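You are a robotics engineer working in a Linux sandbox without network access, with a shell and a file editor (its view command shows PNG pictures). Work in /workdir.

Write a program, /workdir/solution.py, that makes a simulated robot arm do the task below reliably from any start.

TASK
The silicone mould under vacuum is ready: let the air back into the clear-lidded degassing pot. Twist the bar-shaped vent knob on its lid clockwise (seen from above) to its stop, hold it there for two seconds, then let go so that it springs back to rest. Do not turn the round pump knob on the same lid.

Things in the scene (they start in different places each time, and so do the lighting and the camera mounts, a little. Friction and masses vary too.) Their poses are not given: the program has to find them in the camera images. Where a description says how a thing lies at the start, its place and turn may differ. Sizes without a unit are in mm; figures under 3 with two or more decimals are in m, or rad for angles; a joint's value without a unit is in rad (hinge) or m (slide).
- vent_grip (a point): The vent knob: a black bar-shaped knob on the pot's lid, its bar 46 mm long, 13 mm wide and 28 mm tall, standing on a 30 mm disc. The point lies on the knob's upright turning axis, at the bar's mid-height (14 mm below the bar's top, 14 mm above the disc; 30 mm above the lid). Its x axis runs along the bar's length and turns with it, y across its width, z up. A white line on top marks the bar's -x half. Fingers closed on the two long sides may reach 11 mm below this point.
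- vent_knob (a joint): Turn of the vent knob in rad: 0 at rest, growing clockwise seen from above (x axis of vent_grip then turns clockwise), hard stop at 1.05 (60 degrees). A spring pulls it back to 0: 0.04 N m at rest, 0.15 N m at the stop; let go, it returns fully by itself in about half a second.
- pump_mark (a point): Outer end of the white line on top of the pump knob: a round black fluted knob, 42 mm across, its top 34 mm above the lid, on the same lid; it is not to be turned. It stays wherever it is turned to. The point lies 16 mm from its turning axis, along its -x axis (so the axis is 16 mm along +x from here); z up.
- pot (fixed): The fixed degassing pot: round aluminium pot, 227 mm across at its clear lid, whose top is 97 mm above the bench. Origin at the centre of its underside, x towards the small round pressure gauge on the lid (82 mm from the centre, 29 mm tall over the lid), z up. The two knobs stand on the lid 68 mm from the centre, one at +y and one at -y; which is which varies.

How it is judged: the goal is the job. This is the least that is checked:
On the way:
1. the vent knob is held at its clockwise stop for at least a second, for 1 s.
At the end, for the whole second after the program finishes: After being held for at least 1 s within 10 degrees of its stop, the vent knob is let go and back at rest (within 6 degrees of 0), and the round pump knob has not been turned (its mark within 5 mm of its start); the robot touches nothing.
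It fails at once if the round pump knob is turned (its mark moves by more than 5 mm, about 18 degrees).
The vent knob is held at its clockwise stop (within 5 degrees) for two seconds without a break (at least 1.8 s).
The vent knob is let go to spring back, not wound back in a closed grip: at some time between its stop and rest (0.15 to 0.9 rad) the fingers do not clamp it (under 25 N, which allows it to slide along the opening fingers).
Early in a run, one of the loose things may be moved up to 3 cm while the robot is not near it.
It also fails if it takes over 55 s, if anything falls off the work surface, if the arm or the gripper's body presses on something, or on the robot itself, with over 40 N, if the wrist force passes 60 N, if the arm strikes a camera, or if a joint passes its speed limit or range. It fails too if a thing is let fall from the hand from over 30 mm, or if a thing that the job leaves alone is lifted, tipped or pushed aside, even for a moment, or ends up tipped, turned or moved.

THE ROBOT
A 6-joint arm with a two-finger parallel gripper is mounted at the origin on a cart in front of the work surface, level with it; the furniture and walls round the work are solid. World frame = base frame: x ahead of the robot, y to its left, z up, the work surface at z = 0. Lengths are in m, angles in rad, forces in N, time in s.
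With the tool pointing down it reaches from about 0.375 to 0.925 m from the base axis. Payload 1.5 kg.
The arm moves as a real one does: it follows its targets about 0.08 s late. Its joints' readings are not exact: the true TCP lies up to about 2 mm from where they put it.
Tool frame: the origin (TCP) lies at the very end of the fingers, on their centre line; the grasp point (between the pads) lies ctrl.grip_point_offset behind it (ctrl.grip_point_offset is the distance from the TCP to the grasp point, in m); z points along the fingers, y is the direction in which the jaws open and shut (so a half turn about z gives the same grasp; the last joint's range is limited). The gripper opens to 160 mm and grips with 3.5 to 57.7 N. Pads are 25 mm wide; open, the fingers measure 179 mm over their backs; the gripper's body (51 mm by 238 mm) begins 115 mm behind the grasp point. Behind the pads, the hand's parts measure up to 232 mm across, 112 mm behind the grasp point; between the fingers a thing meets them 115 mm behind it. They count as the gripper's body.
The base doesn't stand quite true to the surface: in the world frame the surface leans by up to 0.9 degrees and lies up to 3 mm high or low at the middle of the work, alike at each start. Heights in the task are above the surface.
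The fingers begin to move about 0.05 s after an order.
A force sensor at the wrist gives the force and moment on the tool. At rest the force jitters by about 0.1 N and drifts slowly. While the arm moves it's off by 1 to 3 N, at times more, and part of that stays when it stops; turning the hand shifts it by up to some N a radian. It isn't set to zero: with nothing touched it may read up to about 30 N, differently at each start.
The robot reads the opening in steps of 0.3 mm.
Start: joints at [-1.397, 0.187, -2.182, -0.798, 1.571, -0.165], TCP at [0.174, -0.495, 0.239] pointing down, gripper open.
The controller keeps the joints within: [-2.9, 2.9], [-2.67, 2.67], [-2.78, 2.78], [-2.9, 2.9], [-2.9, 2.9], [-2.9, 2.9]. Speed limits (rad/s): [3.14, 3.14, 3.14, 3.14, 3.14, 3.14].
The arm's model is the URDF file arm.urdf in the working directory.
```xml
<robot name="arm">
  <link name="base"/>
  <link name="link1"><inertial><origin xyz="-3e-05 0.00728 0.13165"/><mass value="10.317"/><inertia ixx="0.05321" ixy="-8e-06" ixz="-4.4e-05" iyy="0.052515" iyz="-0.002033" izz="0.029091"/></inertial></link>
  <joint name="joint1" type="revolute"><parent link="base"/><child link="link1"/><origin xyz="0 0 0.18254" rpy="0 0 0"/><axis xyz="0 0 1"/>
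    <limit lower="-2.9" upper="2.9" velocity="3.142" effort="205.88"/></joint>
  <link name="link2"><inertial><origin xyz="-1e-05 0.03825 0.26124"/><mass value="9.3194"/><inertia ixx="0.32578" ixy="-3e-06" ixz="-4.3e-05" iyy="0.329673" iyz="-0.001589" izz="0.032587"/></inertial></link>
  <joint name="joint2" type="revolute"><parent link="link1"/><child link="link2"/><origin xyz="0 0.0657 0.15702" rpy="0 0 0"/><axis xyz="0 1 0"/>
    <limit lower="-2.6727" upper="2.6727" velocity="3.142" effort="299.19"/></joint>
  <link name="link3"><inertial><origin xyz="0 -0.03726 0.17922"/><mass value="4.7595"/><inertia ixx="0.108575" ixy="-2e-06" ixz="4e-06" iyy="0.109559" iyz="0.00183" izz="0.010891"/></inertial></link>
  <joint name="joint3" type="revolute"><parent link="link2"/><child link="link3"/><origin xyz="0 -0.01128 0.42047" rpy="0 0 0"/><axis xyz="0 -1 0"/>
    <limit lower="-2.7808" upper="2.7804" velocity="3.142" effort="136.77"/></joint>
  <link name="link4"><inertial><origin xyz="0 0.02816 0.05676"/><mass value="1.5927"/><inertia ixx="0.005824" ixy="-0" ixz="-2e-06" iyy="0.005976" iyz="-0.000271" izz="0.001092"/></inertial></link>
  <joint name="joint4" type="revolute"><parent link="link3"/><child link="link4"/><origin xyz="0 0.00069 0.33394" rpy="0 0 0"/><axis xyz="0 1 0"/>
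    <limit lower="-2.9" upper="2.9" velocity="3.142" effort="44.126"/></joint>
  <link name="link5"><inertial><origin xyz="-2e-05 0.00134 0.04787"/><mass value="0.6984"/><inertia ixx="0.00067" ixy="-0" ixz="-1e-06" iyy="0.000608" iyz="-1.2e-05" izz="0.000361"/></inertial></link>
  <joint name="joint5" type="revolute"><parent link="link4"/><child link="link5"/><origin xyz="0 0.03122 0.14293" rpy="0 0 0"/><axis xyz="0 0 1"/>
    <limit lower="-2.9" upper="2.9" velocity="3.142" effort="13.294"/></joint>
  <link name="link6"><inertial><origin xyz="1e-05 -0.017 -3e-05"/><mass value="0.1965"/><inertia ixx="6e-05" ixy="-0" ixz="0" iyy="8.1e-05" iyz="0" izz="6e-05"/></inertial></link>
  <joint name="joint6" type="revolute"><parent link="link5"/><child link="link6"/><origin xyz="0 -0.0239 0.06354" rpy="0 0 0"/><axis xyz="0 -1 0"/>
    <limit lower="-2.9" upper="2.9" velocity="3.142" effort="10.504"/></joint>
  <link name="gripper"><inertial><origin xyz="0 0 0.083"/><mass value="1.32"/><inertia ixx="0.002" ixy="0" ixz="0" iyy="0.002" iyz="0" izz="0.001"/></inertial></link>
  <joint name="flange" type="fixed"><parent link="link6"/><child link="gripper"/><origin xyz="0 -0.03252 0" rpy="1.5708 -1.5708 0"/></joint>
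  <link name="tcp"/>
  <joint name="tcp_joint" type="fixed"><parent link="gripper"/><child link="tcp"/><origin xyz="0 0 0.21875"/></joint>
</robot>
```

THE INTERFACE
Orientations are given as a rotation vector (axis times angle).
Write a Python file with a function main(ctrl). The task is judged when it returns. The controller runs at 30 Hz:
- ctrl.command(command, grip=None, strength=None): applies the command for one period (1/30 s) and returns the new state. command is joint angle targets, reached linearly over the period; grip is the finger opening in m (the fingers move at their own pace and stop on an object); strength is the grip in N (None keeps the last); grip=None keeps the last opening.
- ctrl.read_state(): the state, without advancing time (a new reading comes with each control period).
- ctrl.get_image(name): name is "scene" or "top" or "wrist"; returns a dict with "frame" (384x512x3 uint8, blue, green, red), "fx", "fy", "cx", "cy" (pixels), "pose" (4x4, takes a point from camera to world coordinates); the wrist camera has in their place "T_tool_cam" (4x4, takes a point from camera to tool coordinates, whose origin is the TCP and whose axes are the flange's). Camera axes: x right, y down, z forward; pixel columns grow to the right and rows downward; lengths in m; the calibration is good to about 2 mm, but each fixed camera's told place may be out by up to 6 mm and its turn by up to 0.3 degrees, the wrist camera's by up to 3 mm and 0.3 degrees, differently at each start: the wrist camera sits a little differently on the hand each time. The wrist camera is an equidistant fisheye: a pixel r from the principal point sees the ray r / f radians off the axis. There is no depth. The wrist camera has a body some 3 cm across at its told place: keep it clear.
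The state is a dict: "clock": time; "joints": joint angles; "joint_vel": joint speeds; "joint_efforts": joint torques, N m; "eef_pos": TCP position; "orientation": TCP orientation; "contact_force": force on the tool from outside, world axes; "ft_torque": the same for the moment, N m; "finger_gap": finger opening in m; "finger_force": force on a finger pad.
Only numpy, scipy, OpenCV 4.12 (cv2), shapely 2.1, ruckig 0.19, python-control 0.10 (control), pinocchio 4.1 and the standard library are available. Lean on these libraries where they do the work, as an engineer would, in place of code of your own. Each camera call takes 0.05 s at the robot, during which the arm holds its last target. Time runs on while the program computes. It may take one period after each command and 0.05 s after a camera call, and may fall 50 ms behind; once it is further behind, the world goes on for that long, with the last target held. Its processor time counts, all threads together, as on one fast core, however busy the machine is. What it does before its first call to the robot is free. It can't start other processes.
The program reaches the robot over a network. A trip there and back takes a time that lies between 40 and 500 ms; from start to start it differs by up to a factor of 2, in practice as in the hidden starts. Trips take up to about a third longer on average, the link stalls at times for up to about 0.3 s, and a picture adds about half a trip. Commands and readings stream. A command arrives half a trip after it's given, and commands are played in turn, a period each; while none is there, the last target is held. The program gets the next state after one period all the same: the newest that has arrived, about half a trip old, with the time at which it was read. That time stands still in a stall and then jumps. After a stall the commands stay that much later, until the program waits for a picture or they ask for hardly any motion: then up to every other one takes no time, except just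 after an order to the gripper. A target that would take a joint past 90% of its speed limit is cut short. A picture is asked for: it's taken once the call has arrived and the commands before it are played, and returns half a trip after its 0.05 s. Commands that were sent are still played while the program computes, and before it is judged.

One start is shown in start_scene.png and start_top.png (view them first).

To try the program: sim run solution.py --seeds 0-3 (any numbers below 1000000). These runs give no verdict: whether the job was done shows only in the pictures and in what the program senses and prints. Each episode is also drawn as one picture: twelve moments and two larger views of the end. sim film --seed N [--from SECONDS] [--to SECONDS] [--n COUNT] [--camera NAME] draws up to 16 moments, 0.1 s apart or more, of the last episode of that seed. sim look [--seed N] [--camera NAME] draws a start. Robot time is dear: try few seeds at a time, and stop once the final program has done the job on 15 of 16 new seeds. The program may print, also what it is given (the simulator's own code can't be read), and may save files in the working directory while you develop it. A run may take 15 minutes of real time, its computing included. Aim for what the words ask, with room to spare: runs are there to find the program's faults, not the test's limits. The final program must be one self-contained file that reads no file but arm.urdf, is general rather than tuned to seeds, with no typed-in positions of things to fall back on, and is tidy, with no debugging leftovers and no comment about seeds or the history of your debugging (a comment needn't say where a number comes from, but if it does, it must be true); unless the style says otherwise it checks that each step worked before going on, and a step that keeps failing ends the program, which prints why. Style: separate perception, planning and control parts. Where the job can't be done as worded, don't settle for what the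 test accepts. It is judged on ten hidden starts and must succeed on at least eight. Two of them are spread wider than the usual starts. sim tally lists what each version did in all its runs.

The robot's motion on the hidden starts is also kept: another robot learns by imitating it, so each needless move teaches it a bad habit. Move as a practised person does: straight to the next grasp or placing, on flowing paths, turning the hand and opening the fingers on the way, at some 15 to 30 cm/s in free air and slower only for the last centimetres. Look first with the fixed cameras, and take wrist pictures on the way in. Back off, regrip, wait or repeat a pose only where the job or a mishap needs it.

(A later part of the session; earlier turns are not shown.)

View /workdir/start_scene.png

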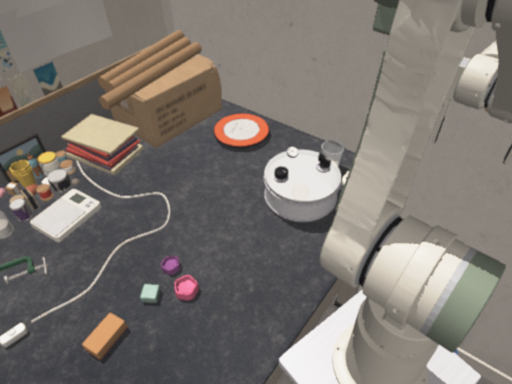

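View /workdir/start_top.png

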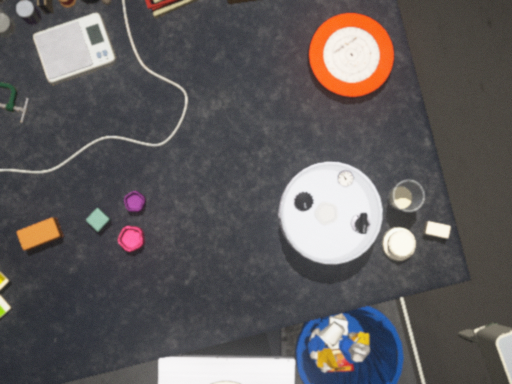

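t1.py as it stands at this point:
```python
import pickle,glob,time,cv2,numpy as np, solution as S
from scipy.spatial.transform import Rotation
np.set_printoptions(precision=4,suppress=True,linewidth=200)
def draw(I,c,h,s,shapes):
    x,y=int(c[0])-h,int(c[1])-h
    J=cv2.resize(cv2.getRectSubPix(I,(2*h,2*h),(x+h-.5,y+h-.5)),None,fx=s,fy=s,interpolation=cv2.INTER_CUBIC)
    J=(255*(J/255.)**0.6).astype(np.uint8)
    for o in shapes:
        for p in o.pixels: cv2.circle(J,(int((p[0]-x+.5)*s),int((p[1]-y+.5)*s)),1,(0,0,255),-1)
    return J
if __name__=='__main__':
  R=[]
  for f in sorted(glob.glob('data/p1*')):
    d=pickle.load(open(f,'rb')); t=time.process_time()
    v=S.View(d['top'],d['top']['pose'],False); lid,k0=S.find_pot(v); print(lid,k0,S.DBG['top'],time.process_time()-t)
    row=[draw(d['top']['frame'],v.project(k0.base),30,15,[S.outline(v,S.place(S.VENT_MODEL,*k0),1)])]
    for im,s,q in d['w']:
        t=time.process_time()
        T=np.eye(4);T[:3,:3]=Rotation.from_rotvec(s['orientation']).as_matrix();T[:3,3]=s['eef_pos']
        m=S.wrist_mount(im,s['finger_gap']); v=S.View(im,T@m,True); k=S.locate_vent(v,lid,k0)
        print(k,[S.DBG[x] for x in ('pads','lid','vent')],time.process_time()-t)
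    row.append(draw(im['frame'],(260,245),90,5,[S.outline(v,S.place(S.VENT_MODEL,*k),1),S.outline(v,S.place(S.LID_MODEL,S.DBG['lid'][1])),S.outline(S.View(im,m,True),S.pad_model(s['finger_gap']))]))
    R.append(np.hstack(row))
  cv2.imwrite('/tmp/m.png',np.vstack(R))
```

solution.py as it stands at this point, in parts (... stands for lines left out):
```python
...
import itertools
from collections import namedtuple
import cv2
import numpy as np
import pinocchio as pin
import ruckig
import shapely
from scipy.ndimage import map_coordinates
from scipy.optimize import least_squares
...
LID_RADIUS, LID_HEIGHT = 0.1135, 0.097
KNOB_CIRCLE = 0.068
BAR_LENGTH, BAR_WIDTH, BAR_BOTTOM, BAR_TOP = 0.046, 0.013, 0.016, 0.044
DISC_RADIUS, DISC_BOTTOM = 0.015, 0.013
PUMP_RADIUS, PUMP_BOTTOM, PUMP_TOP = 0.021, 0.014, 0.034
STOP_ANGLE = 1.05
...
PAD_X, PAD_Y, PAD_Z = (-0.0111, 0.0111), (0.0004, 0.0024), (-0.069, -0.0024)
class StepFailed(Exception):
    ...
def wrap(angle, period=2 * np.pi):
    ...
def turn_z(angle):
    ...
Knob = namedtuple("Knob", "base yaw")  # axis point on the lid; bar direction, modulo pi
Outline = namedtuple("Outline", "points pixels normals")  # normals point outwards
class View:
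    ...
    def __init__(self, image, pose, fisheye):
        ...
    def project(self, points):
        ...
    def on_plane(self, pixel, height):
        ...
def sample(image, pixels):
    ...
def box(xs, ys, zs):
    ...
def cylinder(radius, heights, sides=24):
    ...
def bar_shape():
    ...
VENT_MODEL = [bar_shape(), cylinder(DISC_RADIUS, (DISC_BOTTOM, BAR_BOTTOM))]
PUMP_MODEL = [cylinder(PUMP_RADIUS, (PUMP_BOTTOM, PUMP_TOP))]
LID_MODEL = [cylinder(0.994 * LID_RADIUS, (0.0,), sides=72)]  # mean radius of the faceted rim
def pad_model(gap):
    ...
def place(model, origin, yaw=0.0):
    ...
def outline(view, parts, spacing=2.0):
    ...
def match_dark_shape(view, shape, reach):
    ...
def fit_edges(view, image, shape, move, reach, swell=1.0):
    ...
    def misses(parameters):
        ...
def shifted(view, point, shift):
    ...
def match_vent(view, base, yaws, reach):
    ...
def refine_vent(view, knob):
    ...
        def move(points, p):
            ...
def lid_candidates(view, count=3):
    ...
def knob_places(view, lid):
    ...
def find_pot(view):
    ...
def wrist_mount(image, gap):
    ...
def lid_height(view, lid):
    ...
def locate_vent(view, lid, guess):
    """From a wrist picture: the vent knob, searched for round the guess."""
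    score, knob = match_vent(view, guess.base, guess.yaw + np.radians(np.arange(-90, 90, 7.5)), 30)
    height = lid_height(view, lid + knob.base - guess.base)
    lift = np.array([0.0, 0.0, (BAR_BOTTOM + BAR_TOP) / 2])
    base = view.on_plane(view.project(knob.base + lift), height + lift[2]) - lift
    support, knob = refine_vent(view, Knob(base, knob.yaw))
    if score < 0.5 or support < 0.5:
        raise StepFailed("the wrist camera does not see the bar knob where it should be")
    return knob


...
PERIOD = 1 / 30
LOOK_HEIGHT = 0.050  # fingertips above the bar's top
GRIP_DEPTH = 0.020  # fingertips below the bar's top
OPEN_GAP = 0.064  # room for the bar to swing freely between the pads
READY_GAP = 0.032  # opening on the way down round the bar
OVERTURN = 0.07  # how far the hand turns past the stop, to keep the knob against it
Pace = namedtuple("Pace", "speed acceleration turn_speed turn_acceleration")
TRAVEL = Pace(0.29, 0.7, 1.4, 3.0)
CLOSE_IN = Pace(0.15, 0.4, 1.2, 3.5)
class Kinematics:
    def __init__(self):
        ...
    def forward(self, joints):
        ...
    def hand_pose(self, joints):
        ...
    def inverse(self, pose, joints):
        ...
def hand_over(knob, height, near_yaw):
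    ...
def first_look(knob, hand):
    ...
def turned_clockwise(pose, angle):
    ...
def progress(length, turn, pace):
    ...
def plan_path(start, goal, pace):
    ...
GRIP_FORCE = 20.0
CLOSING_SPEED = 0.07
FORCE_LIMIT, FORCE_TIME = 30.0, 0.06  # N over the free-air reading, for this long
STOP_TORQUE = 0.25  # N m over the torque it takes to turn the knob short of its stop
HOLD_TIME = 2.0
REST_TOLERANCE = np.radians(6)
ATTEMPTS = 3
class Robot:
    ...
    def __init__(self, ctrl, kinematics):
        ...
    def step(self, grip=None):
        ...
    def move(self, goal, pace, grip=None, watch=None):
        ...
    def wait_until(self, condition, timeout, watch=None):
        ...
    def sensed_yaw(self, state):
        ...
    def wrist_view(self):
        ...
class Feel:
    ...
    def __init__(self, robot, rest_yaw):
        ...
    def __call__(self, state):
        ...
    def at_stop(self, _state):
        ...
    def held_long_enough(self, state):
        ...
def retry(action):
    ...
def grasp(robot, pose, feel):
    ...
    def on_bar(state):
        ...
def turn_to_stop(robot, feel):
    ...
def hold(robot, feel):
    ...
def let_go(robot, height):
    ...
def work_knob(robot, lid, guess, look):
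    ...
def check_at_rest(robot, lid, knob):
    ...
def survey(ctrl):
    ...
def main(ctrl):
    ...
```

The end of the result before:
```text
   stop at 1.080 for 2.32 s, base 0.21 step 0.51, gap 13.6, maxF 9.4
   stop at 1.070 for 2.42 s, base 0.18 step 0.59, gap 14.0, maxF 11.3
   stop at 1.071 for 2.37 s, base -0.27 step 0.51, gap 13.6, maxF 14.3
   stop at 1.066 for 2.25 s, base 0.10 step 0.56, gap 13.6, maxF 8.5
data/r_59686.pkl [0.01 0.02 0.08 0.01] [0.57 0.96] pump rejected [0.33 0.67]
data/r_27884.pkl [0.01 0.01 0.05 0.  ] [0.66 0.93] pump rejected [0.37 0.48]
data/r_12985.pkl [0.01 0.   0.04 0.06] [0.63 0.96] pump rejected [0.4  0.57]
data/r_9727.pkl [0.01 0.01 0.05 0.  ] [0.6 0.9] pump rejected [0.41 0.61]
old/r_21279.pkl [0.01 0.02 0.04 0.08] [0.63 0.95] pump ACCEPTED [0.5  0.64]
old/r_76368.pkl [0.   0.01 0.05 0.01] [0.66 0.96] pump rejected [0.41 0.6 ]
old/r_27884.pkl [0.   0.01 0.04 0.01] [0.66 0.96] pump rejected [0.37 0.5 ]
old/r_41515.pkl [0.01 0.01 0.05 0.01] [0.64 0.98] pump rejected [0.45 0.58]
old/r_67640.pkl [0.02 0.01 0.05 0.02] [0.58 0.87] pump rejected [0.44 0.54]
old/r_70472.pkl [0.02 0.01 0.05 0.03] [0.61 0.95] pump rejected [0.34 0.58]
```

```bash
cd /workdir; sed -i 's/if score < 0.5 or support < 0.5/if score < 0.45 or support < 0.5/' solution.py; cat solution.py; awk 'length>100{print FNR": "length}' solution.py
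```

```text
"""Vent the degassing pot: turn the bar knob to its stop, hold it, let it spring back.

Perception  fits the outlines of the lid, the knobs and the finger pads to image edges.
Planning    turns a knob pose into hand poses and smooth paths between them.
Control     streams the paths to the arm and checks each step with its senses.

A hand pose is (x, y, z, yaw) of the TCP with the tool pointing straight down.
"""
import itertools
from collections import namedtuple

import cv2
import numpy as np
import pinocchio as pin
import ruckig
import shapely
from scipy.ndimage import map_coordinates
from scipy.optimize import least_squares

# The pot (m, rad). Heights on the knobs count from the lid's top.
LID_RADIUS, LID_HEIGHT = 0.1135, 0.097
KNOB_CIRCLE = 0.068
BAR_LENGTH, BAR_WIDTH, BAR_BOTTOM, BAR_TOP = 0.046, 0.013, 0.016, 0.044
DISC_RADIUS, DISC_BOTTOM = 0.015, 0.013
PUMP_RADIUS, PUMP_BOTTOM, PUMP_TOP = 0.021, 0.014, 0.034
STOP_ANGLE = 1.05
# The black face of a finger pad as the wrist camera sees it, in tool axes; y counts from the jaw.
PAD_X, PAD_Y, PAD_Z = (-0.0111, 0.0111), (0.0004, 0.0024), (-0.069, -0.0024)


class StepFailed(Exception):
    """A step of the job did not work; the message says why."""


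def wrap(angle, period=2 * np.pi):
    return (angle + period / 2) % period - period / 2


def turn_z(angle):
    c, s = np.cos(angle), np.sin(angle)
    return np.array([[c, -s, 0.0], [s, c, 0.0], [0.0, 0.0, 1.0]])


# ---------------------------------------------------------------- perception

Knob = namedtuple("Knob", "base yaw")  # axis point on the lid; bar direction, modulo pi
Outline = namedtuple("Outline", "points pixels normals")  # normals point outwards


class View:
    """A picture with its camera model. `pose` takes camera points to the working frame."""

    def __init__(self, image, pose, fisheye):
        self.pose, self.fisheye = np.array(pose), fisheye
        self.focal = np.array([image["fx"], image["fy"]])
        self.centre = np.array([image["cx"], image["cy"]])
        grey = cv2.cvtColor(image["frame"], cv2.COLOR_BGR2GRAY).astype(np.float32)
        self.grey = cv2.GaussianBlur(grey, (0, 0), 0.6)
        self.log = np.log(self.grey + 15.0)

    def project(self, points):
        local = (points - self.pose[:3, 3]) @ self.pose[:3, :3]
        if self.fisheye:
            radius = np.maximum(np.hypot(local[..., :1], local[..., 1:2]), 1e-9)
            scale = np.arctan2(radius, local[..., 2:]) / radius
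        else:
            scale = 1.0 / local[..., 2:]
        return self.centre + self.focal * local[..., :2] * scale

    def on_plane(self, pixel, height):
        """The point at the given height that a pixel sees."""
        xy = (np.asarray(pixel) - self.centre) / self.focal
        angle = np.linalg.norm(xy)
        local = np.r_[xy * np.sinc(angle / np.pi), np.cos(angle)] if self.fisheye else np.r_[xy, 1]
        ray, origin = self.pose[:3, :3] @ local, self.pose[:3, 3]
        return origin + ray * (height - origin[2]) / ray[2]


def sample(image, pixels):
    return map_coordinates(image, [pixels[..., 1], pixels[..., 0]], order=1, mode="nearest")


def box(xs, ys, zs):
    return np.array(list(itertools.product(xs, ys, zs)))


def cylinder(radius, heights, sides=24):
    angles = np.linspace(0, 2 * np.pi, sides, endpoint=False)
    return np.array([(radius * np.cos(a), radius * np.sin(a), z) for z in heights for a in angles])


def bar_shape():
    length, width, corner = BAR_LENGTH / 2 - 0.001, BAR_WIDTH / 2, 0.0033
    heights = (BAR_BOTTOM, BAR_TOP)
    return np.vstack([box((-length, length), (corner - width, width - corner), heights),
                      box((corner - length, length - corner), (-width, width), heights)])


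# Each model is a list of convex parts, given by their corners.
VENT_MODEL = [bar_shape(), cylinder(DISC_RADIUS, (DISC_BOTTOM, BAR_BOTTOM))]
PUMP_MODEL = [cylinder(PUMP_RADIUS, (PUMP_BOTTOM, PUMP_TOP))]
LID_MODEL = [cylinder(0.994 * LID_RADIUS, (0.0,), sides=72)]  # mean radius of the faceted rim


def pad_model(gap):
    return [box(PAD_X, side * (gap / 2 + np.array(PAD_Y)), PAD_Z) for side in (-1, 1)]


def place(model, origin, yaw=0.0):
    return [part @ turn_z(yaw).T + origin for part in model]


def outline(view, parts, spacing=2.0):
    """Points about `spacing` pixels apart along the silhouette of a set of convex parts."""
    rings = []
    for part in parts:
        corners = view.project(part)
        order = cv2.convexHull(corners.astype(np.float32), returnPoints=False)[:, 0]
        rings.append((part[order], corners[order]))
    found = []
    for index, (ring, corners) in enumerate(rings):
        edges = np.roll(corners, -1, axis=0) - corners
        lengths = np.linalg.norm(edges, axis=1)
        ends = np.cumsum(lengths)
        along = np.arange(spacing / 2, ends[-1], spacing)
        edge = np.searchsorted(ends, along)
        share = ((ends[edge] - along) / lengths[edge])[:, None]
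        points = share * ring[edge] + (1 - share) * ring[(edge + 1) % len(ring)]
        pixels = view.project(points)
        normals = edges[edge][:, ::-1] * (1, -1) / lengths[edge, None]
        free = np.ones(len(points), bool)
        for _, other in rings[:index] + rings[index + 1:]:
            free &= ~shapely.contains_xy(shapely.Polygon(other), pixels)
        found.append((points[free], pixels[free], normals[free]))
    return Outline(*map(np.vstack, zip(*found)))


def match_dark_shape(view, shape, reach):
    """Slide an outline up to `reach` pixels; return its best edge score (0 to 1) and shift."""
    low = np.floor(shape.pixels.min(axis=0)).astype(int) - reach - 1
    size = np.ceil(shape.pixels.max(axis=0)).astype(int) + reach + 2 - low
    patch = cv2.getRectSubPix(view.log, size.tolist(), (low + (size - 1) / 2).tolist())
    rows, columns = np.gradient(patch)
    gradient = np.dstack([columns, rows])
    gradient /= np.linalg.norm(gradient, axis=2, keepdims=True) + 0.08
    template = np.zeros((size[1] - 2 * reach, size[0] - 2 * reach, 2), np.float32)
    cells = np.rint(shape.pixels).astype(int) - low - reach
    np.add.at(template, (cells[:, 1], cells[:, 0]), shape.normals / len(cells))
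    _, score, _, best = cv2.minMaxLoc(cv2.matchTemplate(gradient, template, cv2.TM_CCORR))
    return score, np.array(best) - reach


def fit_edges(view, image, shape, move, reach, swell=1.0):
    """Fit the three parameters of move(points, parameters) to dark-inside edges.

    Returns them, and the share of the outline that then lies on an edge. Blur makes dark
    things look thin, so the outline may also swell or shrink evenly, unless `swell` is 0.
    """
    offsets = np.arange(-reach, reach + 0.01, 0.25)
    lines = shape.pixels[:, None] + offsets[:, None] * shape.normals[:, None]
    across = 0.75 * shape.normals[:, None]
    rise = sample(image, lines + across) - sample(image, lines - across)
    peak = rise.max(axis=1, keepdims=True)
    weights = np.maximum(rise - 0.8 * peak, 1e-9)
    edges = weights @ offsets / weights.sum(axis=1)
    trust = np.clip(peak[:, 0] / max(np.median(peak), 1e-6), 0, 1)

    def misses(parameters):
        moved = view.project(move(shape.points, parameters[:3])) - shape.pixels
        return (moved * shape.normals).sum(axis=1) + 1000 * swell * parameters[3] - edges

    fit = least_squares(lambda p: trust * misses(p), np.zeros(4), x_scale=0.001,
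                        loss="cauchy", f_scale=0.6, ftol=1e-3)
    return fit.x[:3], np.mean((np.abs(misses(fit.x)) < 1.2) & (trust > 0.3))


def shifted(view, point, shift):
    """The point at the same height whose image lies `shift` pixels from that of `point`."""
    return view.on_plane(view.project(point) + shift, point[2])


def match_vent(view, base, yaws, reach):
    """Best (score, Knob) among the given bar directions near `base`."""
    results = [(*match_dark_shape(view, outline(view, place(VENT_MODEL, base, yaw), 1.0), reach), yaw)
               for yaw in yaws]
    score, shift, yaw = max(results, key=lambda result: result[0])
    return score, Knob(shifted(view, base, shift), yaw)


def refine_vent(view, knob):
    """Sub-pixel fit of the vent knob's place and direction; returns (support, Knob)."""
    for reach in (2.5, 2.0, 1.5):
        def move(points, p):
            return (points - knob.base) @ turn_z(p[2] / BAR_LENGTH).T + knob.base + (p[0], p[1], 0)

        shape = outline(view, place(VENT_MODEL, *knob), 1.0)
        p, support = fit_edges(view, view.grey, shape, move, reach)
        knob = Knob(knob.base + (p[0], p[1], 0), knob.yaw + p[2] / BAR_LENGTH)
    return support, knob


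def lid_candidates(view, count=3):
    """Centres of the brightest lid-sized discs in the overhead picture."""
    middle = view.on_plane(view.centre, LID_HEIGHT)
    radius = np.linalg.norm(view.project(middle + (LID_RADIUS, 0, 0)) - view.centre)
    span = np.arange(-int(radius) - 6, int(radius) + 7)
    distance = np.hypot(*np.meshgrid(span, span))
    inside, around = distance < radius, (distance >= radius) & (distance < radius + 6)
    kernel = inside / inside.sum() - 0.5 * around / around.sum()
    response = cv2.filter2D(view.grey, -1, kernel, borderType=cv2.BORDER_REPLICATE)
    for _ in range(count):
        pixel = cv2.minMaxLoc(response)[3]
        yield view.on_plane(pixel, LID_HEIGHT)
        cv2.circle(response, pixel, int(radius), float(response.min()), -1)


def knob_places(view, lid):
    """The darkest pair of opposite places on the lid's knob circle."""
    angles = np.linspace(0, np.pi, 90, endpoint=False)
    arms = KNOB_CIRCLE * np.c_[np.cos(angles), np.sin(angles), np.zeros_like(angles)]
    spot = np.vstack([cylinder(r, (BAR_BOTTOM,), 8) for r in (0.005, 0.010, 0.015)])
    sides = [sample(view.grey, view.project(lid + side * arms[:, None] + spot)).mean(axis=1)
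             for side in (1, -1)]
    arm = arms[np.argmin(sides[0] + sides[1])]
    return lid + arm, lid - arm


def find_pot(view):
    """From the overhead picture: the lid's centre and the vent knob."""
    yaws = np.arange(0, np.pi, np.pi / 18)
    for lid in lid_candidates(view):
        places = knob_places(view, lid)
        vents = [match_vent(view, base, yaws, 4) for base in places]
        pumps = [match_dark_shape(view, outline(view, place(PUMP_MODEL, base), 1.0), 4)[0]
                 for base in places]
        vent = max((0, 1), key=lambda i: vents[i][0] + pumps[1 - i])
        if min(vents[vent][0], pumps[1 - vent]) > 0.5:
            return lid, refine_vent(view, vents[vent][1])[1]
    raise StepFailed("no lid with a bar knob and a round knob in the overhead picture")


def wrist_mount(image, gap):
    """The wrist camera's pose on the hand, corrected by where it sees the finger pads."""
    view = View(image, image["T_tool_cam"], fisheye=True)
    pads = pad_model(gap)
    _, shift = match_dark_shape(view, outline(view, pads), 14)
    middle = np.array([0.0, 0.0, np.mean(PAD_Z)])
    view.pose[:3, 3] -= shifted(view, middle, shift) - middle
    for reach in (3.0, 2.0):
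        offset, support = fit_edges(view, view.grey, outline(view, pads), np.add, reach)
        view.pose[:3, 3] -= offset
    return view.pose if support > 0.5 else image["T_tool_cam"]


def lid_height(view, lid):
    """The lid's height from the size of its rim; the nominal one if the rim is unclear."""
    for reach in (8.0, 2.5):
        shape = outline(view, place(LID_MODEL, lid), 4.0)
        offset, support = fit_edges(view, -view.grey, shape, np.add, reach, swell=0)
        lid = lid + offset
    return lid[2] if support > 0.5 and abs(lid[2] - LID_HEIGHT) < 0.012 else LID_HEIGHT


def locate_vent(view, lid, guess):
    """From a wrist picture: the vent knob, searched for round the guess."""
    score, knob = match_vent(view, guess.base, guess.yaw + np.radians(np.arange(-90, 90, 7.5)), 30)
    height = lid_height(view, lid + knob.base - guess.base)
    lift = np.array([0.0, 0.0, (BAR_BOTTOM + BAR_TOP) / 2])
    base = view.on_plane(view.project(knob.base + lift), height + lift[2]) - lift
    support, knob = refine_vent(view, Knob(base, knob.yaw))
    if score < 0.45 or support < 0.5:
        raise StepFailed("the wrist camera does not see the bar knob where it should be")
    return knob


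# ------------------------------------------------------------------ planning

PERIOD = 1 / 30
LOOK_HEIGHT = 0.050  # fingertips above the bar's top
GRIP_DEPTH = 0.020  # fingertips below the bar's top
OPEN_GAP = 0.064  # room for the bar to swing freely between the pads
READY_GAP = 0.032  # opening on the way down round the bar
OVERTURN = 0.07  # how far the hand turns past the stop, to keep the knob against it

Pace = namedtuple("Pace", "speed acceleration turn_speed turn_acceleration")
TRAVEL = Pace(0.29, 0.7, 1.4, 3.0)
CLOSE_IN = Pace(0.15, 0.4, 1.2, 3.5)


class Kinematics:
    def __init__(self):
        self.model = pin.buildModelFromUrdf("arm.urdf")
        self.data = self.model.createData()
        self.tcp = self.model.getFrameId("tcp")

    def forward(self, joints):
        pin.framesForwardKinematics(self.model, self.data, np.asarray(joints, float))
        return self.data.oMf[self.tcp].homogeneous

    def hand_pose(self, joints):
        tool = self.forward(joints)
        return np.r_[tool[:3, 3], np.arctan2(tool[1, 0], tool[0, 0])]

    def inverse(self, pose, joints):
        """Joint angles for a hand pose, on the same branch as `joints`."""
        goal = turn_z(pose[3]) @ np.diag([1.0, -1.0, -1.0])
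        for _ in range(30):
            tool = self.forward(joints)
            error = np.r_[pose[:3] - tool[:3, 3], pin.log3(goal @ tool[:3, :3].T)]
            if np.abs(error).max() < 1e-6:
                if np.all(np.abs(joints) < self.model.upperPositionLimit - 0.01):
                    return joints
                break
            jacobian = pin.computeFrameJacobian(self.model, self.data, joints, self.tcp,
                                                pin.LOCAL_WORLD_ALIGNED)
            joints = joints + np.linalg.solve(jacobian, error)
        raise StepFailed(f"the hand cannot reach {np.round(pose, 3)}")


def hand_over(knob, height, near_yaw):
    """The hand on the knob's axis, jaws across the bar, `height` above the bar's top."""
    yaw = near_yaw + wrap(knob.yaw - near_yaw, np.pi)
    return np.r_[knob.base + (0, 0, BAR_TOP + height), yaw]


def first_look(knob, hand):
    """The look pose over the knob that takes the least turn of the wrist joint from `hand`."""
    swing = np.arctan2(knob.base[1], knob.base[0]) - np.arctan2(hand[1], hand[0])
    return hand_over(knob, LOOK_HEIGHT, hand[3] + swing)


def turned_clockwise(pose, angle):
    return pose - (0, 0, 0, angle)


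def progress(length, turn, pace):
    """A jerk-limited rise from 0 to 1, one value a period, for a move of this size."""
    length, turn = max(length, 1e-4), max(abs(turn), 1e-3)
    request = ruckig.InputParameter(1)
    request.target_position = [1.0]
    request.max_velocity = [min(pace.speed / length, pace.turn_speed / turn)]
    acceleration = min(pace.acceleration / length, pace.turn_acceleration / turn)
    request.max_acceleration, request.max_jerk = [acceleration], [6 * acceleration]
    motion = ruckig.Trajectory(1)
    ruckig.Ruckig(1).calculate(request, motion)
    times = np.linspace(0, motion.duration, int(np.ceil(motion.duration / PERIOD)) + 1)[1:]
    return np.array([motion.at_time(t)[0][0] for t in times])


def plan_path(start, goal, pace):
    """Hand poses from start to goal. Long moves sweep round the base, short ones are straight."""
    first, last = (np.r_[np.hypot(*p[:2]), np.arctan2(p[1], p[0]), p[2:]] for p in (start, goal))
    change = last - first
    length = np.linalg.norm(change[:3] * (1, max(first[0], last[0]), 1))
    radius, bearing, z, yaw = (first + progress(length, change[3], pace)[:, None] * change).T
    return np.c_[radius * np.cos(bearing), radius * np.sin(bearing), z, yaw]


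# ------------------------------------------------------------------- control

GRIP_FORCE = 20.0
CLOSING_SPEED = 0.07
FORCE_LIMIT, FORCE_TIME = 30.0, 0.06  # N over the free-air reading, for this long
STOP_TORQUE = 0.25  # N m over the torque it takes to turn the knob short of its stop
HOLD_TIME = 2.0
REST_TOLERANCE = np.radians(6)
ATTEMPTS = 3


class Robot:
    """Streams targets to the arm. `pose` and `joints` are the last ones ordered."""

    def __init__(self, ctrl, kinematics):
        self.ctrl, self.kinematics = ctrl, kinematics
        self.state = ctrl.read_state()
        self.joints = np.array(self.state["joints"], float)
        self.pose = kinematics.hand_pose(self.joints)

    def step(self, grip=None):
        self.state = self.ctrl.command(self.joints, grip=grip, strength=GRIP_FORCE)

    def move(self, goal, pace, grip=None, watch=None):
        """Follow a smooth path, levelling the hand on the way; `watch` sees every state."""
        path = plan_path(self.pose, goal, pace)
        level = self.kinematics.inverse(self.pose, self.joints)
        tilt = self.joints - level
        for pose, fade in zip(path, np.linspace(1, 0, len(path) + 1)[1:]):
            level = self.kinematics.inverse(pose, level)
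            self.pose, self.joints = pose, level + fade * tilt
            self.step(grip)
            if watch:
                watch(self.state)

    def wait_until(self, condition, timeout, watch=None):
        for _ in range(round(timeout / PERIOD)):
            if condition(self.state):
                return True
            self.step()
            if watch:
                watch(self.state)
        return False

    def sensed_yaw(self, state):
        return self.kinematics.hand_pose(state["joints"])[3]

    def wrist_view(self):
        image = self.ctrl.get_image("wrist")
        self.state = self.ctrl.read_state()
        # The picture is taken at the last target; a reading far from it is an old one.
        fresh = np.abs(self.state["joints"] - self.joints).max() < 0.01
        tool = self.kinematics.forward(self.state["joints"] if fresh else self.joints)
        return View(image, tool @ wrist_mount(image, self.state["finger_gap"]), fisheye=True)


class Feel:
    """Watches the wrist sensor while the hand works the knob. Made with the hand in free air."""

    def __init__(self, robot, rest_yaw):
        self.robot, self.rest_yaw = robot, rest_yaw
        self.free_force = np.array(robot.state["contact_force"])
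        self.turning_torque = robot.state["ft_torque"][2]
        self.turn = 0.0
        self.pressing_since = self.at_stop_since = None

    def __call__(self, state):
        if np.linalg.norm(state["contact_force"] - self.free_force) < FORCE_LIMIT:
            self.pressing_since = None
        elif self.pressing_since is None:
            self.pressing_since = state["clock"]
        elif state["clock"] - self.pressing_since > FORCE_TIME:
            raise StepFailed("the hand is pressing on something")
        self.turn = wrap(self.rest_yaw - self.robot.sensed_yaw(state))
        torque = state["ft_torque"][2]
        if self.turn < STOP_ANGLE - 0.12:
            self.turning_torque = torque
        if torque - self.turning_torque < STOP_TORQUE:
            self.at_stop_since = None
        elif self.at_stop_since is None:
            self.at_stop_since = state["clock"]

    def at_stop(self, _state):
        return self.at_stop_since is not None

    def held_long_enough(self, state):
        return self.at_stop(state) and state["clock"] - self.at_stop_since >= HOLD_TIME


def retry(action):
    """The result of action(), which may fail up to ATTEMPTS - 1 times."""
    for _ in range(ATTEMPTS - 1):
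        try:
            return action()
        except StepFailed as failure:
            print(f"Trying again: {failure}.")
    return action()


def grasp(robot, pose, feel):
    robot.move(pose, CLOSE_IN, grip=READY_GAP, watch=feel)
    for gap in np.arange(READY_GAP, BAR_WIDTH - 0.004, -CLOSING_SPEED * PERIOD):
        robot.step(grip=gap)
    robot.step(grip=0.0)

    def on_bar(state):
        return (abs(state["finger_gap"] - BAR_WIDTH) < 0.003
                and state["finger_force"] > GRIP_FORCE / 2)

    if not robot.wait_until(on_bar, 2.5, feel):
        raise StepFailed(f"the fingers missed the bar (gap {1000 * robot.state['finger_gap']:.0f} mm)")


def turn_to_stop(robot, feel):
    for angle in (STOP_ANGLE + OVERTURN, OVERTURN, OVERTURN):
        robot.move(turned_clockwise(robot.pose, angle), CLOSE_IN, watch=feel)
        ordered = feel.rest_yaw - robot.pose[3]
        robot.wait_until(lambda state: feel.at_stop(state) or feel.turn > ordered - 0.015, 2.0, feel)
        if robot.wait_until(feel.at_stop, 0.2, feel):
            return
    raise StepFailed("the knob's stop was not felt")


def hold(robot, feel):
    if not robot.wait_until(feel.held_long_enough, 2 * HOLD_TIME + 1, feel):
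        raise StepFailed("the knob did not stay against its stop")


def let_go(robot, height):
    """Open the fingers where they are, then rise straight up to `height`."""
    robot.step(grip=OPEN_GAP)
    if not robot.wait_until(lambda state: state["finger_gap"] > 2 * BAR_WIDTH, 2.5):
        raise StepFailed("the fingers did not open")
    robot.move(np.r_[robot.pose[:2], height, robot.pose[3]], CLOSE_IN)


def work_knob(robot, lid, guess, look):
    """From the look pose: find the knob, turn it, hold it and let go. Returns it as it was at rest."""
    knob = locate_vent(robot.wrist_view(), lid, guess)
    pose = hand_over(knob, -GRIP_DEPTH, look[3])
    feel = Feel(robot, pose[3])
    try:
        grasp(robot, pose, feel)
        turn_to_stop(robot, feel)
        hold(robot, feel)
    finally:
        let_go(robot, look[2])
    return knob


def check_at_rest(robot, lid, knob):
    angle = wrap(knob.yaw - locate_vent(robot.wrist_view(), lid, knob).yaw, np.pi)
    if angle > REST_TOLERANCE:  # it cannot spring back beyond its rest
        raise StepFailed(f"the knob is still {np.degrees(angle):.0f} degrees from rest")
    return angle


def survey(ctrl):
    image = ctrl.get_image("top")
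    return find_pot(View(image, image["pose"], fisheye=False))


def main(ctrl):
    kinematics = Kinematics()
    try:
        lid, guess = retry(lambda: survey(ctrl))
        robot = Robot(ctrl, kinematics)
        look = first_look(guess, robot.pose)
        robot.move(look, TRAVEL, grip=OPEN_GAP)
        knob = retry(lambda: work_knob(robot, lid, guess, look))
        angle = retry(lambda: check_at_rest(robot, lid, knob))
    except StepFailed as failure:
        print(f"Stopped: {failure}.")
        return
    print(f"Done: the vent knob was held at its stop for {HOLD_TIME:.0f} s "
          f"and is back at rest ({np.degrees(angle):+.1f} degrees).")
184: 102
469: 103
476: 101
496: 103
```

```bash
cd /workdir; python3 - <<'E'
s=open('solution.py').read()
def rep(a,b):
    global s
    assert s.count(a)==1,a
    s=s.replace(a,b)
rep('''    results = [(*match_dark_shape(view, outline(view, place(VENT_MODEL, base, yaw), 1.0), reach), yaw)
               for yaw in yaws]
''','''    shapes = [outline(view, place(VENT_MODEL, base, yaw), 1.0) for yaw in yaws]
    results = [(*match_dark_shape(view, shape, reach), yaw) for shape, yaw in zip(shapes, yaws)]
''')
rep('''        raise StepFailed(f"the fingers missed the bar (gap {1000 * robot.state['finger_gap']:.0f} mm)")''',
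'''        gap = robot.state["finger_gap"]
        raise StepFailed(f"the fingers missed the bar (gap {1000 * gap:.0f} mm)")''')
rep('''        ordered = feel.rest_yaw - robot.pose[3]
        robot.wait_until(lambda state: feel.at_stop(state) or feel.turn > ordered - 0.015, 2.0, feel)
''','''        arrived = feel.rest_yaw - robot.pose[3] - 0.015
        robot.wait_until(lambda state: feel.at_stop(state) or feel.turn > arrived, 2.0, feel)
''')
rep('''def turn_to_stop(robot, feel):
''','''def turn_to_stop(robot, feel):
    """Turn in one sweep; go on a little only if the stop is not felt at its end."""
''')
rep("find the knob, turn it, hold it and let go. Returns it as it was at rest.","find the knob, turn it, hold it and let go. Returns its rest pose.")
rep('''def bar_shape():
''','''def bar_shape():
    """The bar, with its rounded ends cut back as they look in a picture."""
''')
rep("        return False\n\n    def sensed","        return condition(self.state)\n\n    def sensed")
open('solution.py','w').write(s)
E
sim run solution.py --seeds 2000-2007
```

```text
seed 2000: ran (7.75 s, 0.21 s of it while the program computed)
  peaks (forces smoothed over 0.04 s; joint_speed as a share of its limit): {'wrist_N': 4.47, 'joint_speed': 0.15}
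  printed:
    Trying again: the wrist camera does not see the bar knob where it should be.
    Trying again: the wrist camera does not see the bar knob where it should be.
    Stopped: the wrist camera does not see the bar knob where it should be.
seed 2001: ran (11.4 s, 0.14 s of it while the program computed)
  peaks (forces smoothed over 0.04 s; joint_speed as a share of its limit): {'wrist_N': 18.17, 'joint_speed': 0.38}
  printed:
    Done: the vent knob was held at its stop for 2 s and is back at rest (-0.4 degrees).
seed 2002: ran (12.04 s, 0.16 s of it while the program computed)
  peaks (forces smoothed over 0.04 s; joint_speed as a share of its limit): {'wrist_N': 11.93, 'joint_speed': 0.38}
  printed:
    Done: the vent knob was held at its stop for 2 s and is back at rest (-6.5 degrees).
seed 2003: ran (12.48 s, 0.16 s of it while the program computed)
  peaks (forces smoothed over 0.04 s; joint_speed as a share of its limit): {'wrist_N': 7.1, 'joint_speed': 0.38}
  printed:
    Done: the vent knob was held at its stop for 2 s and is back at rest (-0.8 degrees).
seed 2004: ran (12.82 s, 0.13 s of it while the program computed)
  peaks (forces smoothed over 0.04 s; joint_speed as a share of its limit): {'wrist_N': 6.71, 'joint_speed': 0.38}
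  printed:
    Done: the vent knob was held at its stop for 2 s and is back at rest (-3.2 degrees).
seed 2005: ran (12.72 s, 0.14 s of it while the program computed)
  peaks (forces smoothed over 0.04 s; joint_speed as a share of its limit): {'wrist_N': 3.85, 'joint_speed': 0.38}
  printed:
    Done: the vent knob was held at its stop for 2 s and is back at rest (-1.0 degrees).
seed 2006: ran (13.41 s, 0.14 s of it while the program computed)
  peaks (forces smoothed over 0.04 s; joint_speed as a share of its limit): {'wrist_N': 1.86, 'joint_speed': 0.38}
  printed:
    Done: the vent knob was held at its stop for 2 s and is back at rest (-2.3 degrees).
seed 2007: ran (12.79 s, 0.15 s of it while the program computed)
  peaks (forces smoothed over 0.04 s; joint_speed as a share of its limit): {'wrist_N': 6.07, 'joint_speed': 0.38}
  printed:
    Done: the vent knob was held at its stop for 2 s and is back at rest (-1.9 degrees).
seed 2000 drawn, picture: /workdir/pics/film_21_2000.png
seed 2001 drawn, picture: /workdir/pics/film_21_2001.png
seed 2002 drawn, picture: /workdir/pics/film_21_2002.png
seed 2003 drawn, picture: /workdir/pics/film_21_2003.png
seed 2004 drawn, picture: /workdir/pics/film_21_2004.png
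seed 2005 drawn, picture: /workdir/pics/film_21_2005.png
seed 2006 drawn, picture: /workdir/pics/film_21_2006.png
seed 2007 drawn, picture: /workdir/pics/film_21_2007.png
8 run
```

View /workdir/pics/film_21_2000.png

View /workdir/pics/film_21_2002.png

```bash
cd /workdir; mv data/r_* old/; cat solution.py wrap.txt > dev.py; sim run dev.py --seeds 2000,2002 | grep -v drawn; python3 - <<'E'
import pickle,glob,cv2,numpy as np, dbg_solution as S
from t1 import draw
np.set_printoptions(precision=3,suppress=True,linewidth=200)
K=S.Kinematics(); R=[]
for f in sorted(glob.glob('data/r_*')):
    L=pickle.load(open(f,'rb')); top=L['im'][0][1]; v=S.View(top,top['pose'],False); lid,g=S.find_pot(v); print(f,lid,g,S.DBG['top'])
    row=[draw(top['frame'],v.project(lid),80,4,[S.outline(v,S.place(S.VENT_MODEL,*g),2)])]
    for n,im,s,i in L['im'][1:3]:
        m=S.wrist_mount(im,s['finger_gap']); v=S.View(im,K.forward(s['joints'])@m,True)
        try: k=S.locate_vent(v,lid,g)
        except S.StepFailed: k=g
        print(k,S.DBG)
        row.append(draw(im['frame'],(260,215),80,4,[S.outline(v,S.place(S.VENT_MODEL,*k),2)]))
    R.append(np.hstack(row))
cv2.imwrite('/tmp/m.png',np.vstack(R))
E
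```

View /tmp/m.png

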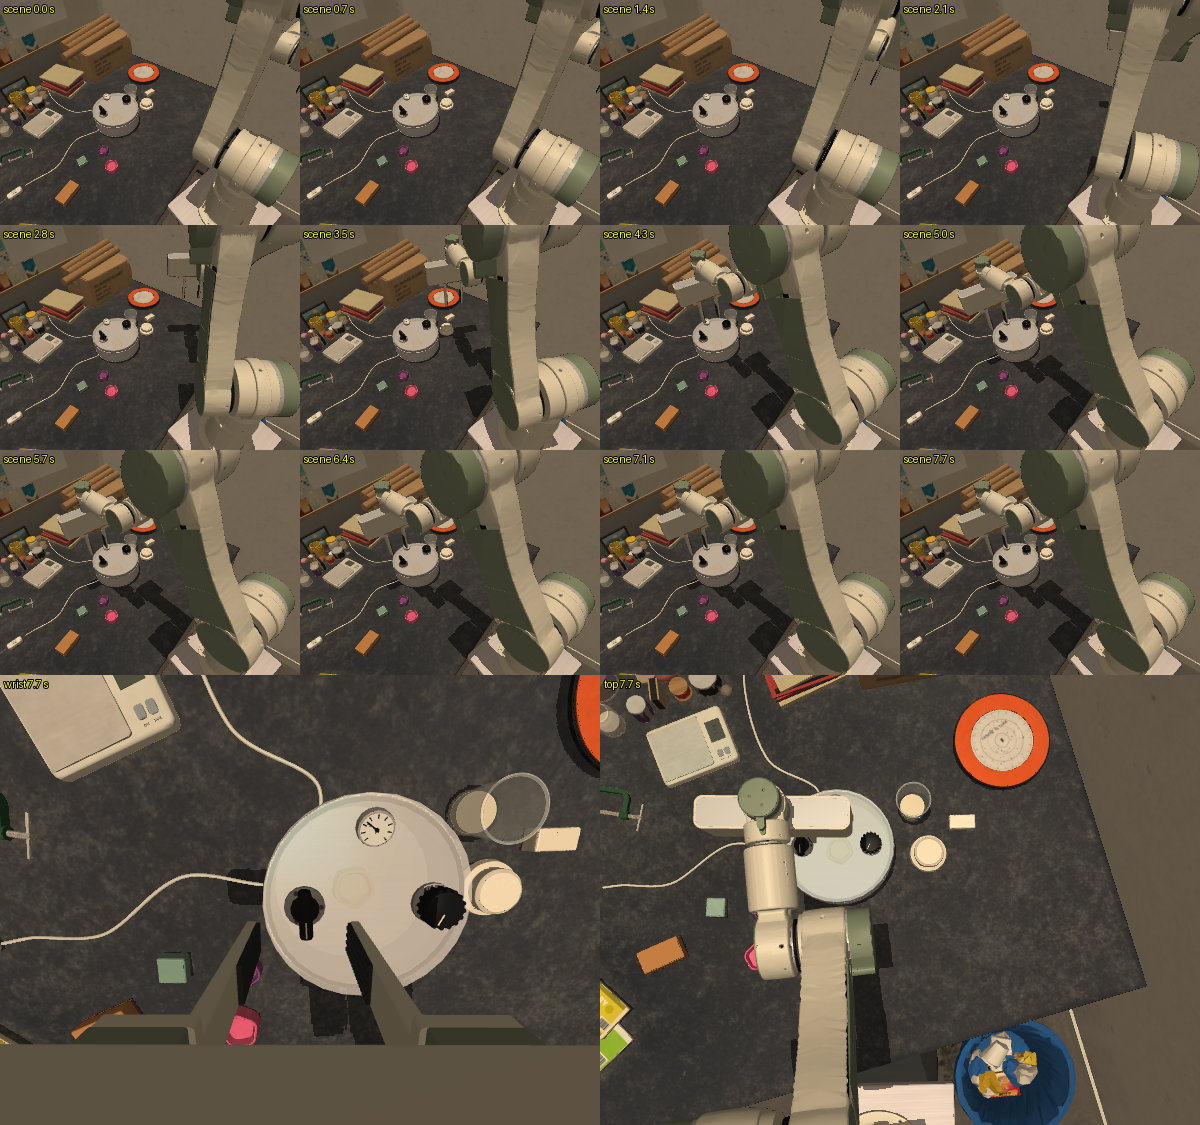

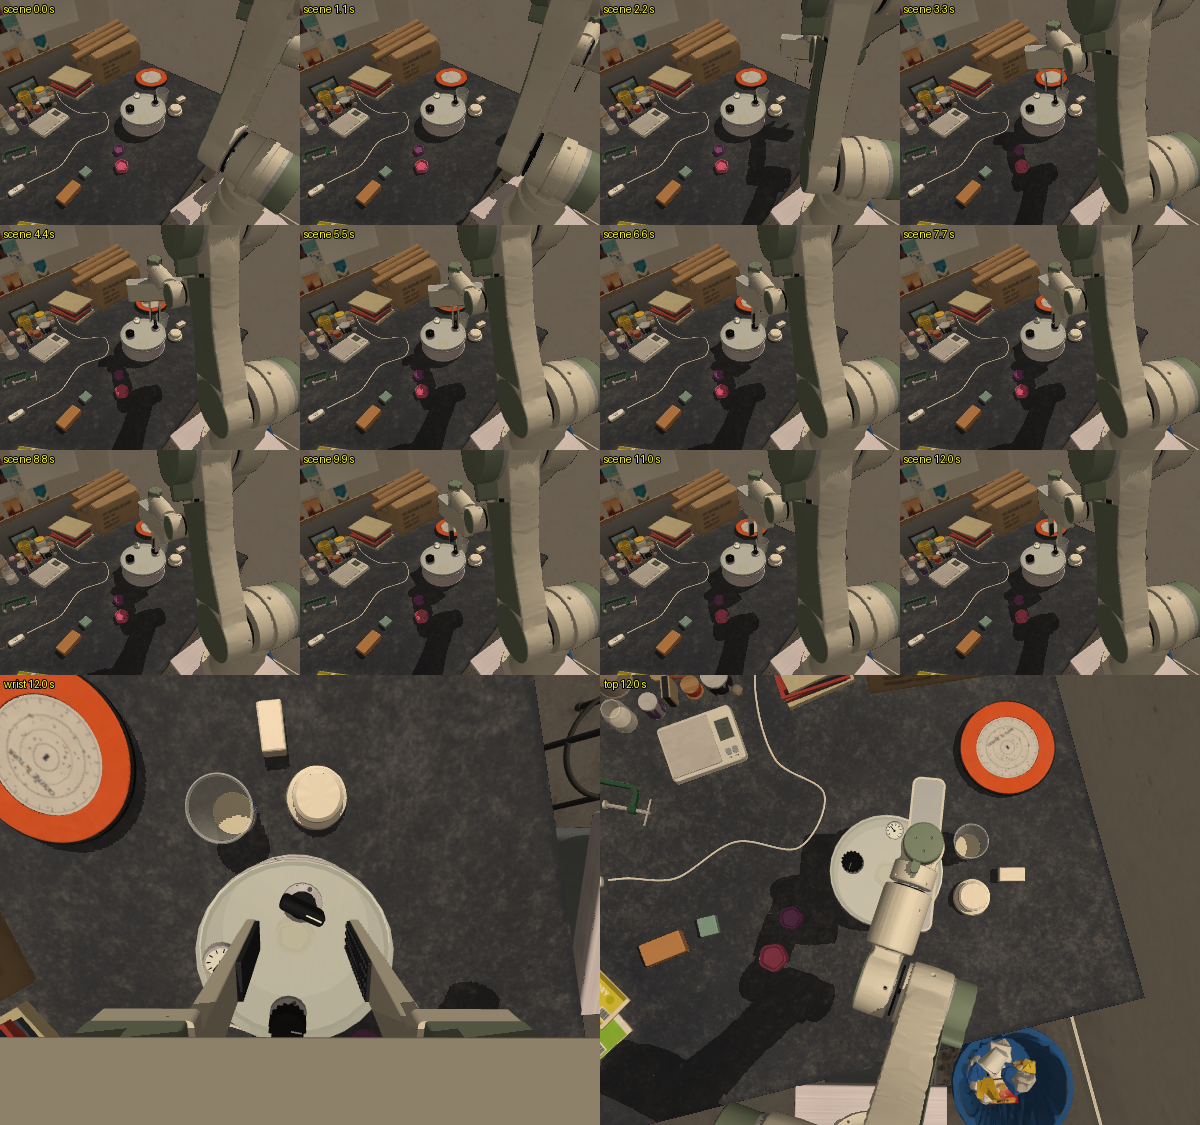

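```text
seed 2000: ran (7.75 s, 0.21 s of it while the program computed)
  peaks (forces smoothed over 0.04 s; joint_speed as a share of its limit): {'wrist_N': 4.47, 'joint_speed': 0.15}
  printed:
    Trying again: the wrist camera does not see the bar knob where it should be.
    Trying again: the wrist camera does not see the bar knob where it should be.
    Stopped: the wrist camera does not see the bar knob where it should be.
    data/r_97824.pkl
seed 2002: ran (12.07 s, 0.15 s of it while the program computed)
  peaks (forces smoothed over 0.04 s; joint_speed as a share of its limit): {'wrist_N': 11.94, 'joint_speed': 0.38}
  printed:
    Done: the vent knob was held at its stop for 2 s and is back at rest (-6.6 degrees).
    data/r_46417.pkl
2 run
data/r_46417.pkl [ 0.592 -0.022  0.097] Knob(base=array([ 0.58 , -0.086,  0.097]), yaw=np.float64(2.5505699133438804)) (0.7704861164093018, 0.7410125732421875, 0.5997989773750305, 0.48478496074676514)
Knob(base=array([ 0.578, -0.093,  0.098]), yaw=np.float64(2.5941373104398266)) {'top': (0.7704861164093018, 0.7410125732421875, 0.5997989773750305, 0.48478496074676514), 'pads': (0.7406145334243774, np.float64(0.9901477832512315), array([-0.793,  0.743,  0.285])), 'lid': (np.float64(0.8162162162162162), array([ 0.593, -0.026,  0.098])), 'vent': (0.6908174753189087, np.float64(0.9580838323353293))}
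Knob(base=array([ 0.578, -0.093,  0.097]), yaw=np.float64(2.651479205304963)) {'top': (0.7704861164093018, 0.7410125732421875, 0.5997989773750305, 0.48478496074676514), 'pads': (0.7496436238288879, np.float64(0.9852216748768473), array([-0.974,  0.79 ,  0.452])), 'lid': (np.float64(0.49142857142857144), array([ 0.592, -0.026,  0.097])), 'vent': (0.6340042948722839, np.float64(0.9141104294478528))}
data/r_97824.pkl [0.641 0.072 0.097] Knob(base=array([0.642, 0.14 , 0.097]), yaw=np.float64(-0.03789412810631849)) (0.7897264957427979, 0.7475265860557556, 0.43625688552856445, 0.49767976999282837)
Knob(base=array([0.642, 0.14 , 0.097]), yaw=np.float64(-0.03789412810631849)) {'top': (0.7897264957427979, 0.7475265860557556, 0.43625688552856445, 0.49767976999282837), 'pads': (0.6051049828529358, np.float64(0.9754901960784313), array([0.473, 0.209, 0.998])), 'lid': (np.float64(0.9090909090909091), array([0.639, 0.07 , 0.097])), 'vent': (0.42243969440460205, np.float64(0.8554216867469879))}
Knob(base=array([0.642, 0.14 , 0.097]), yaw=np.float64(-0.03789412810631849)) {'top': (0.7897264957427979, 0.7475265860557556, 0.43625688552856445, 0.49767976999282837), 'pads': (0.6059954166412354, np.float64(0.9754901960784313), array([0.486, 0.211, 0.946])), 'lid': (np.float64(0.9090909090909091), array([0.639, 0.071, 0.097])), 'vent': (0.41356104612350464, np.float64(0.8383233532934131))}
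```

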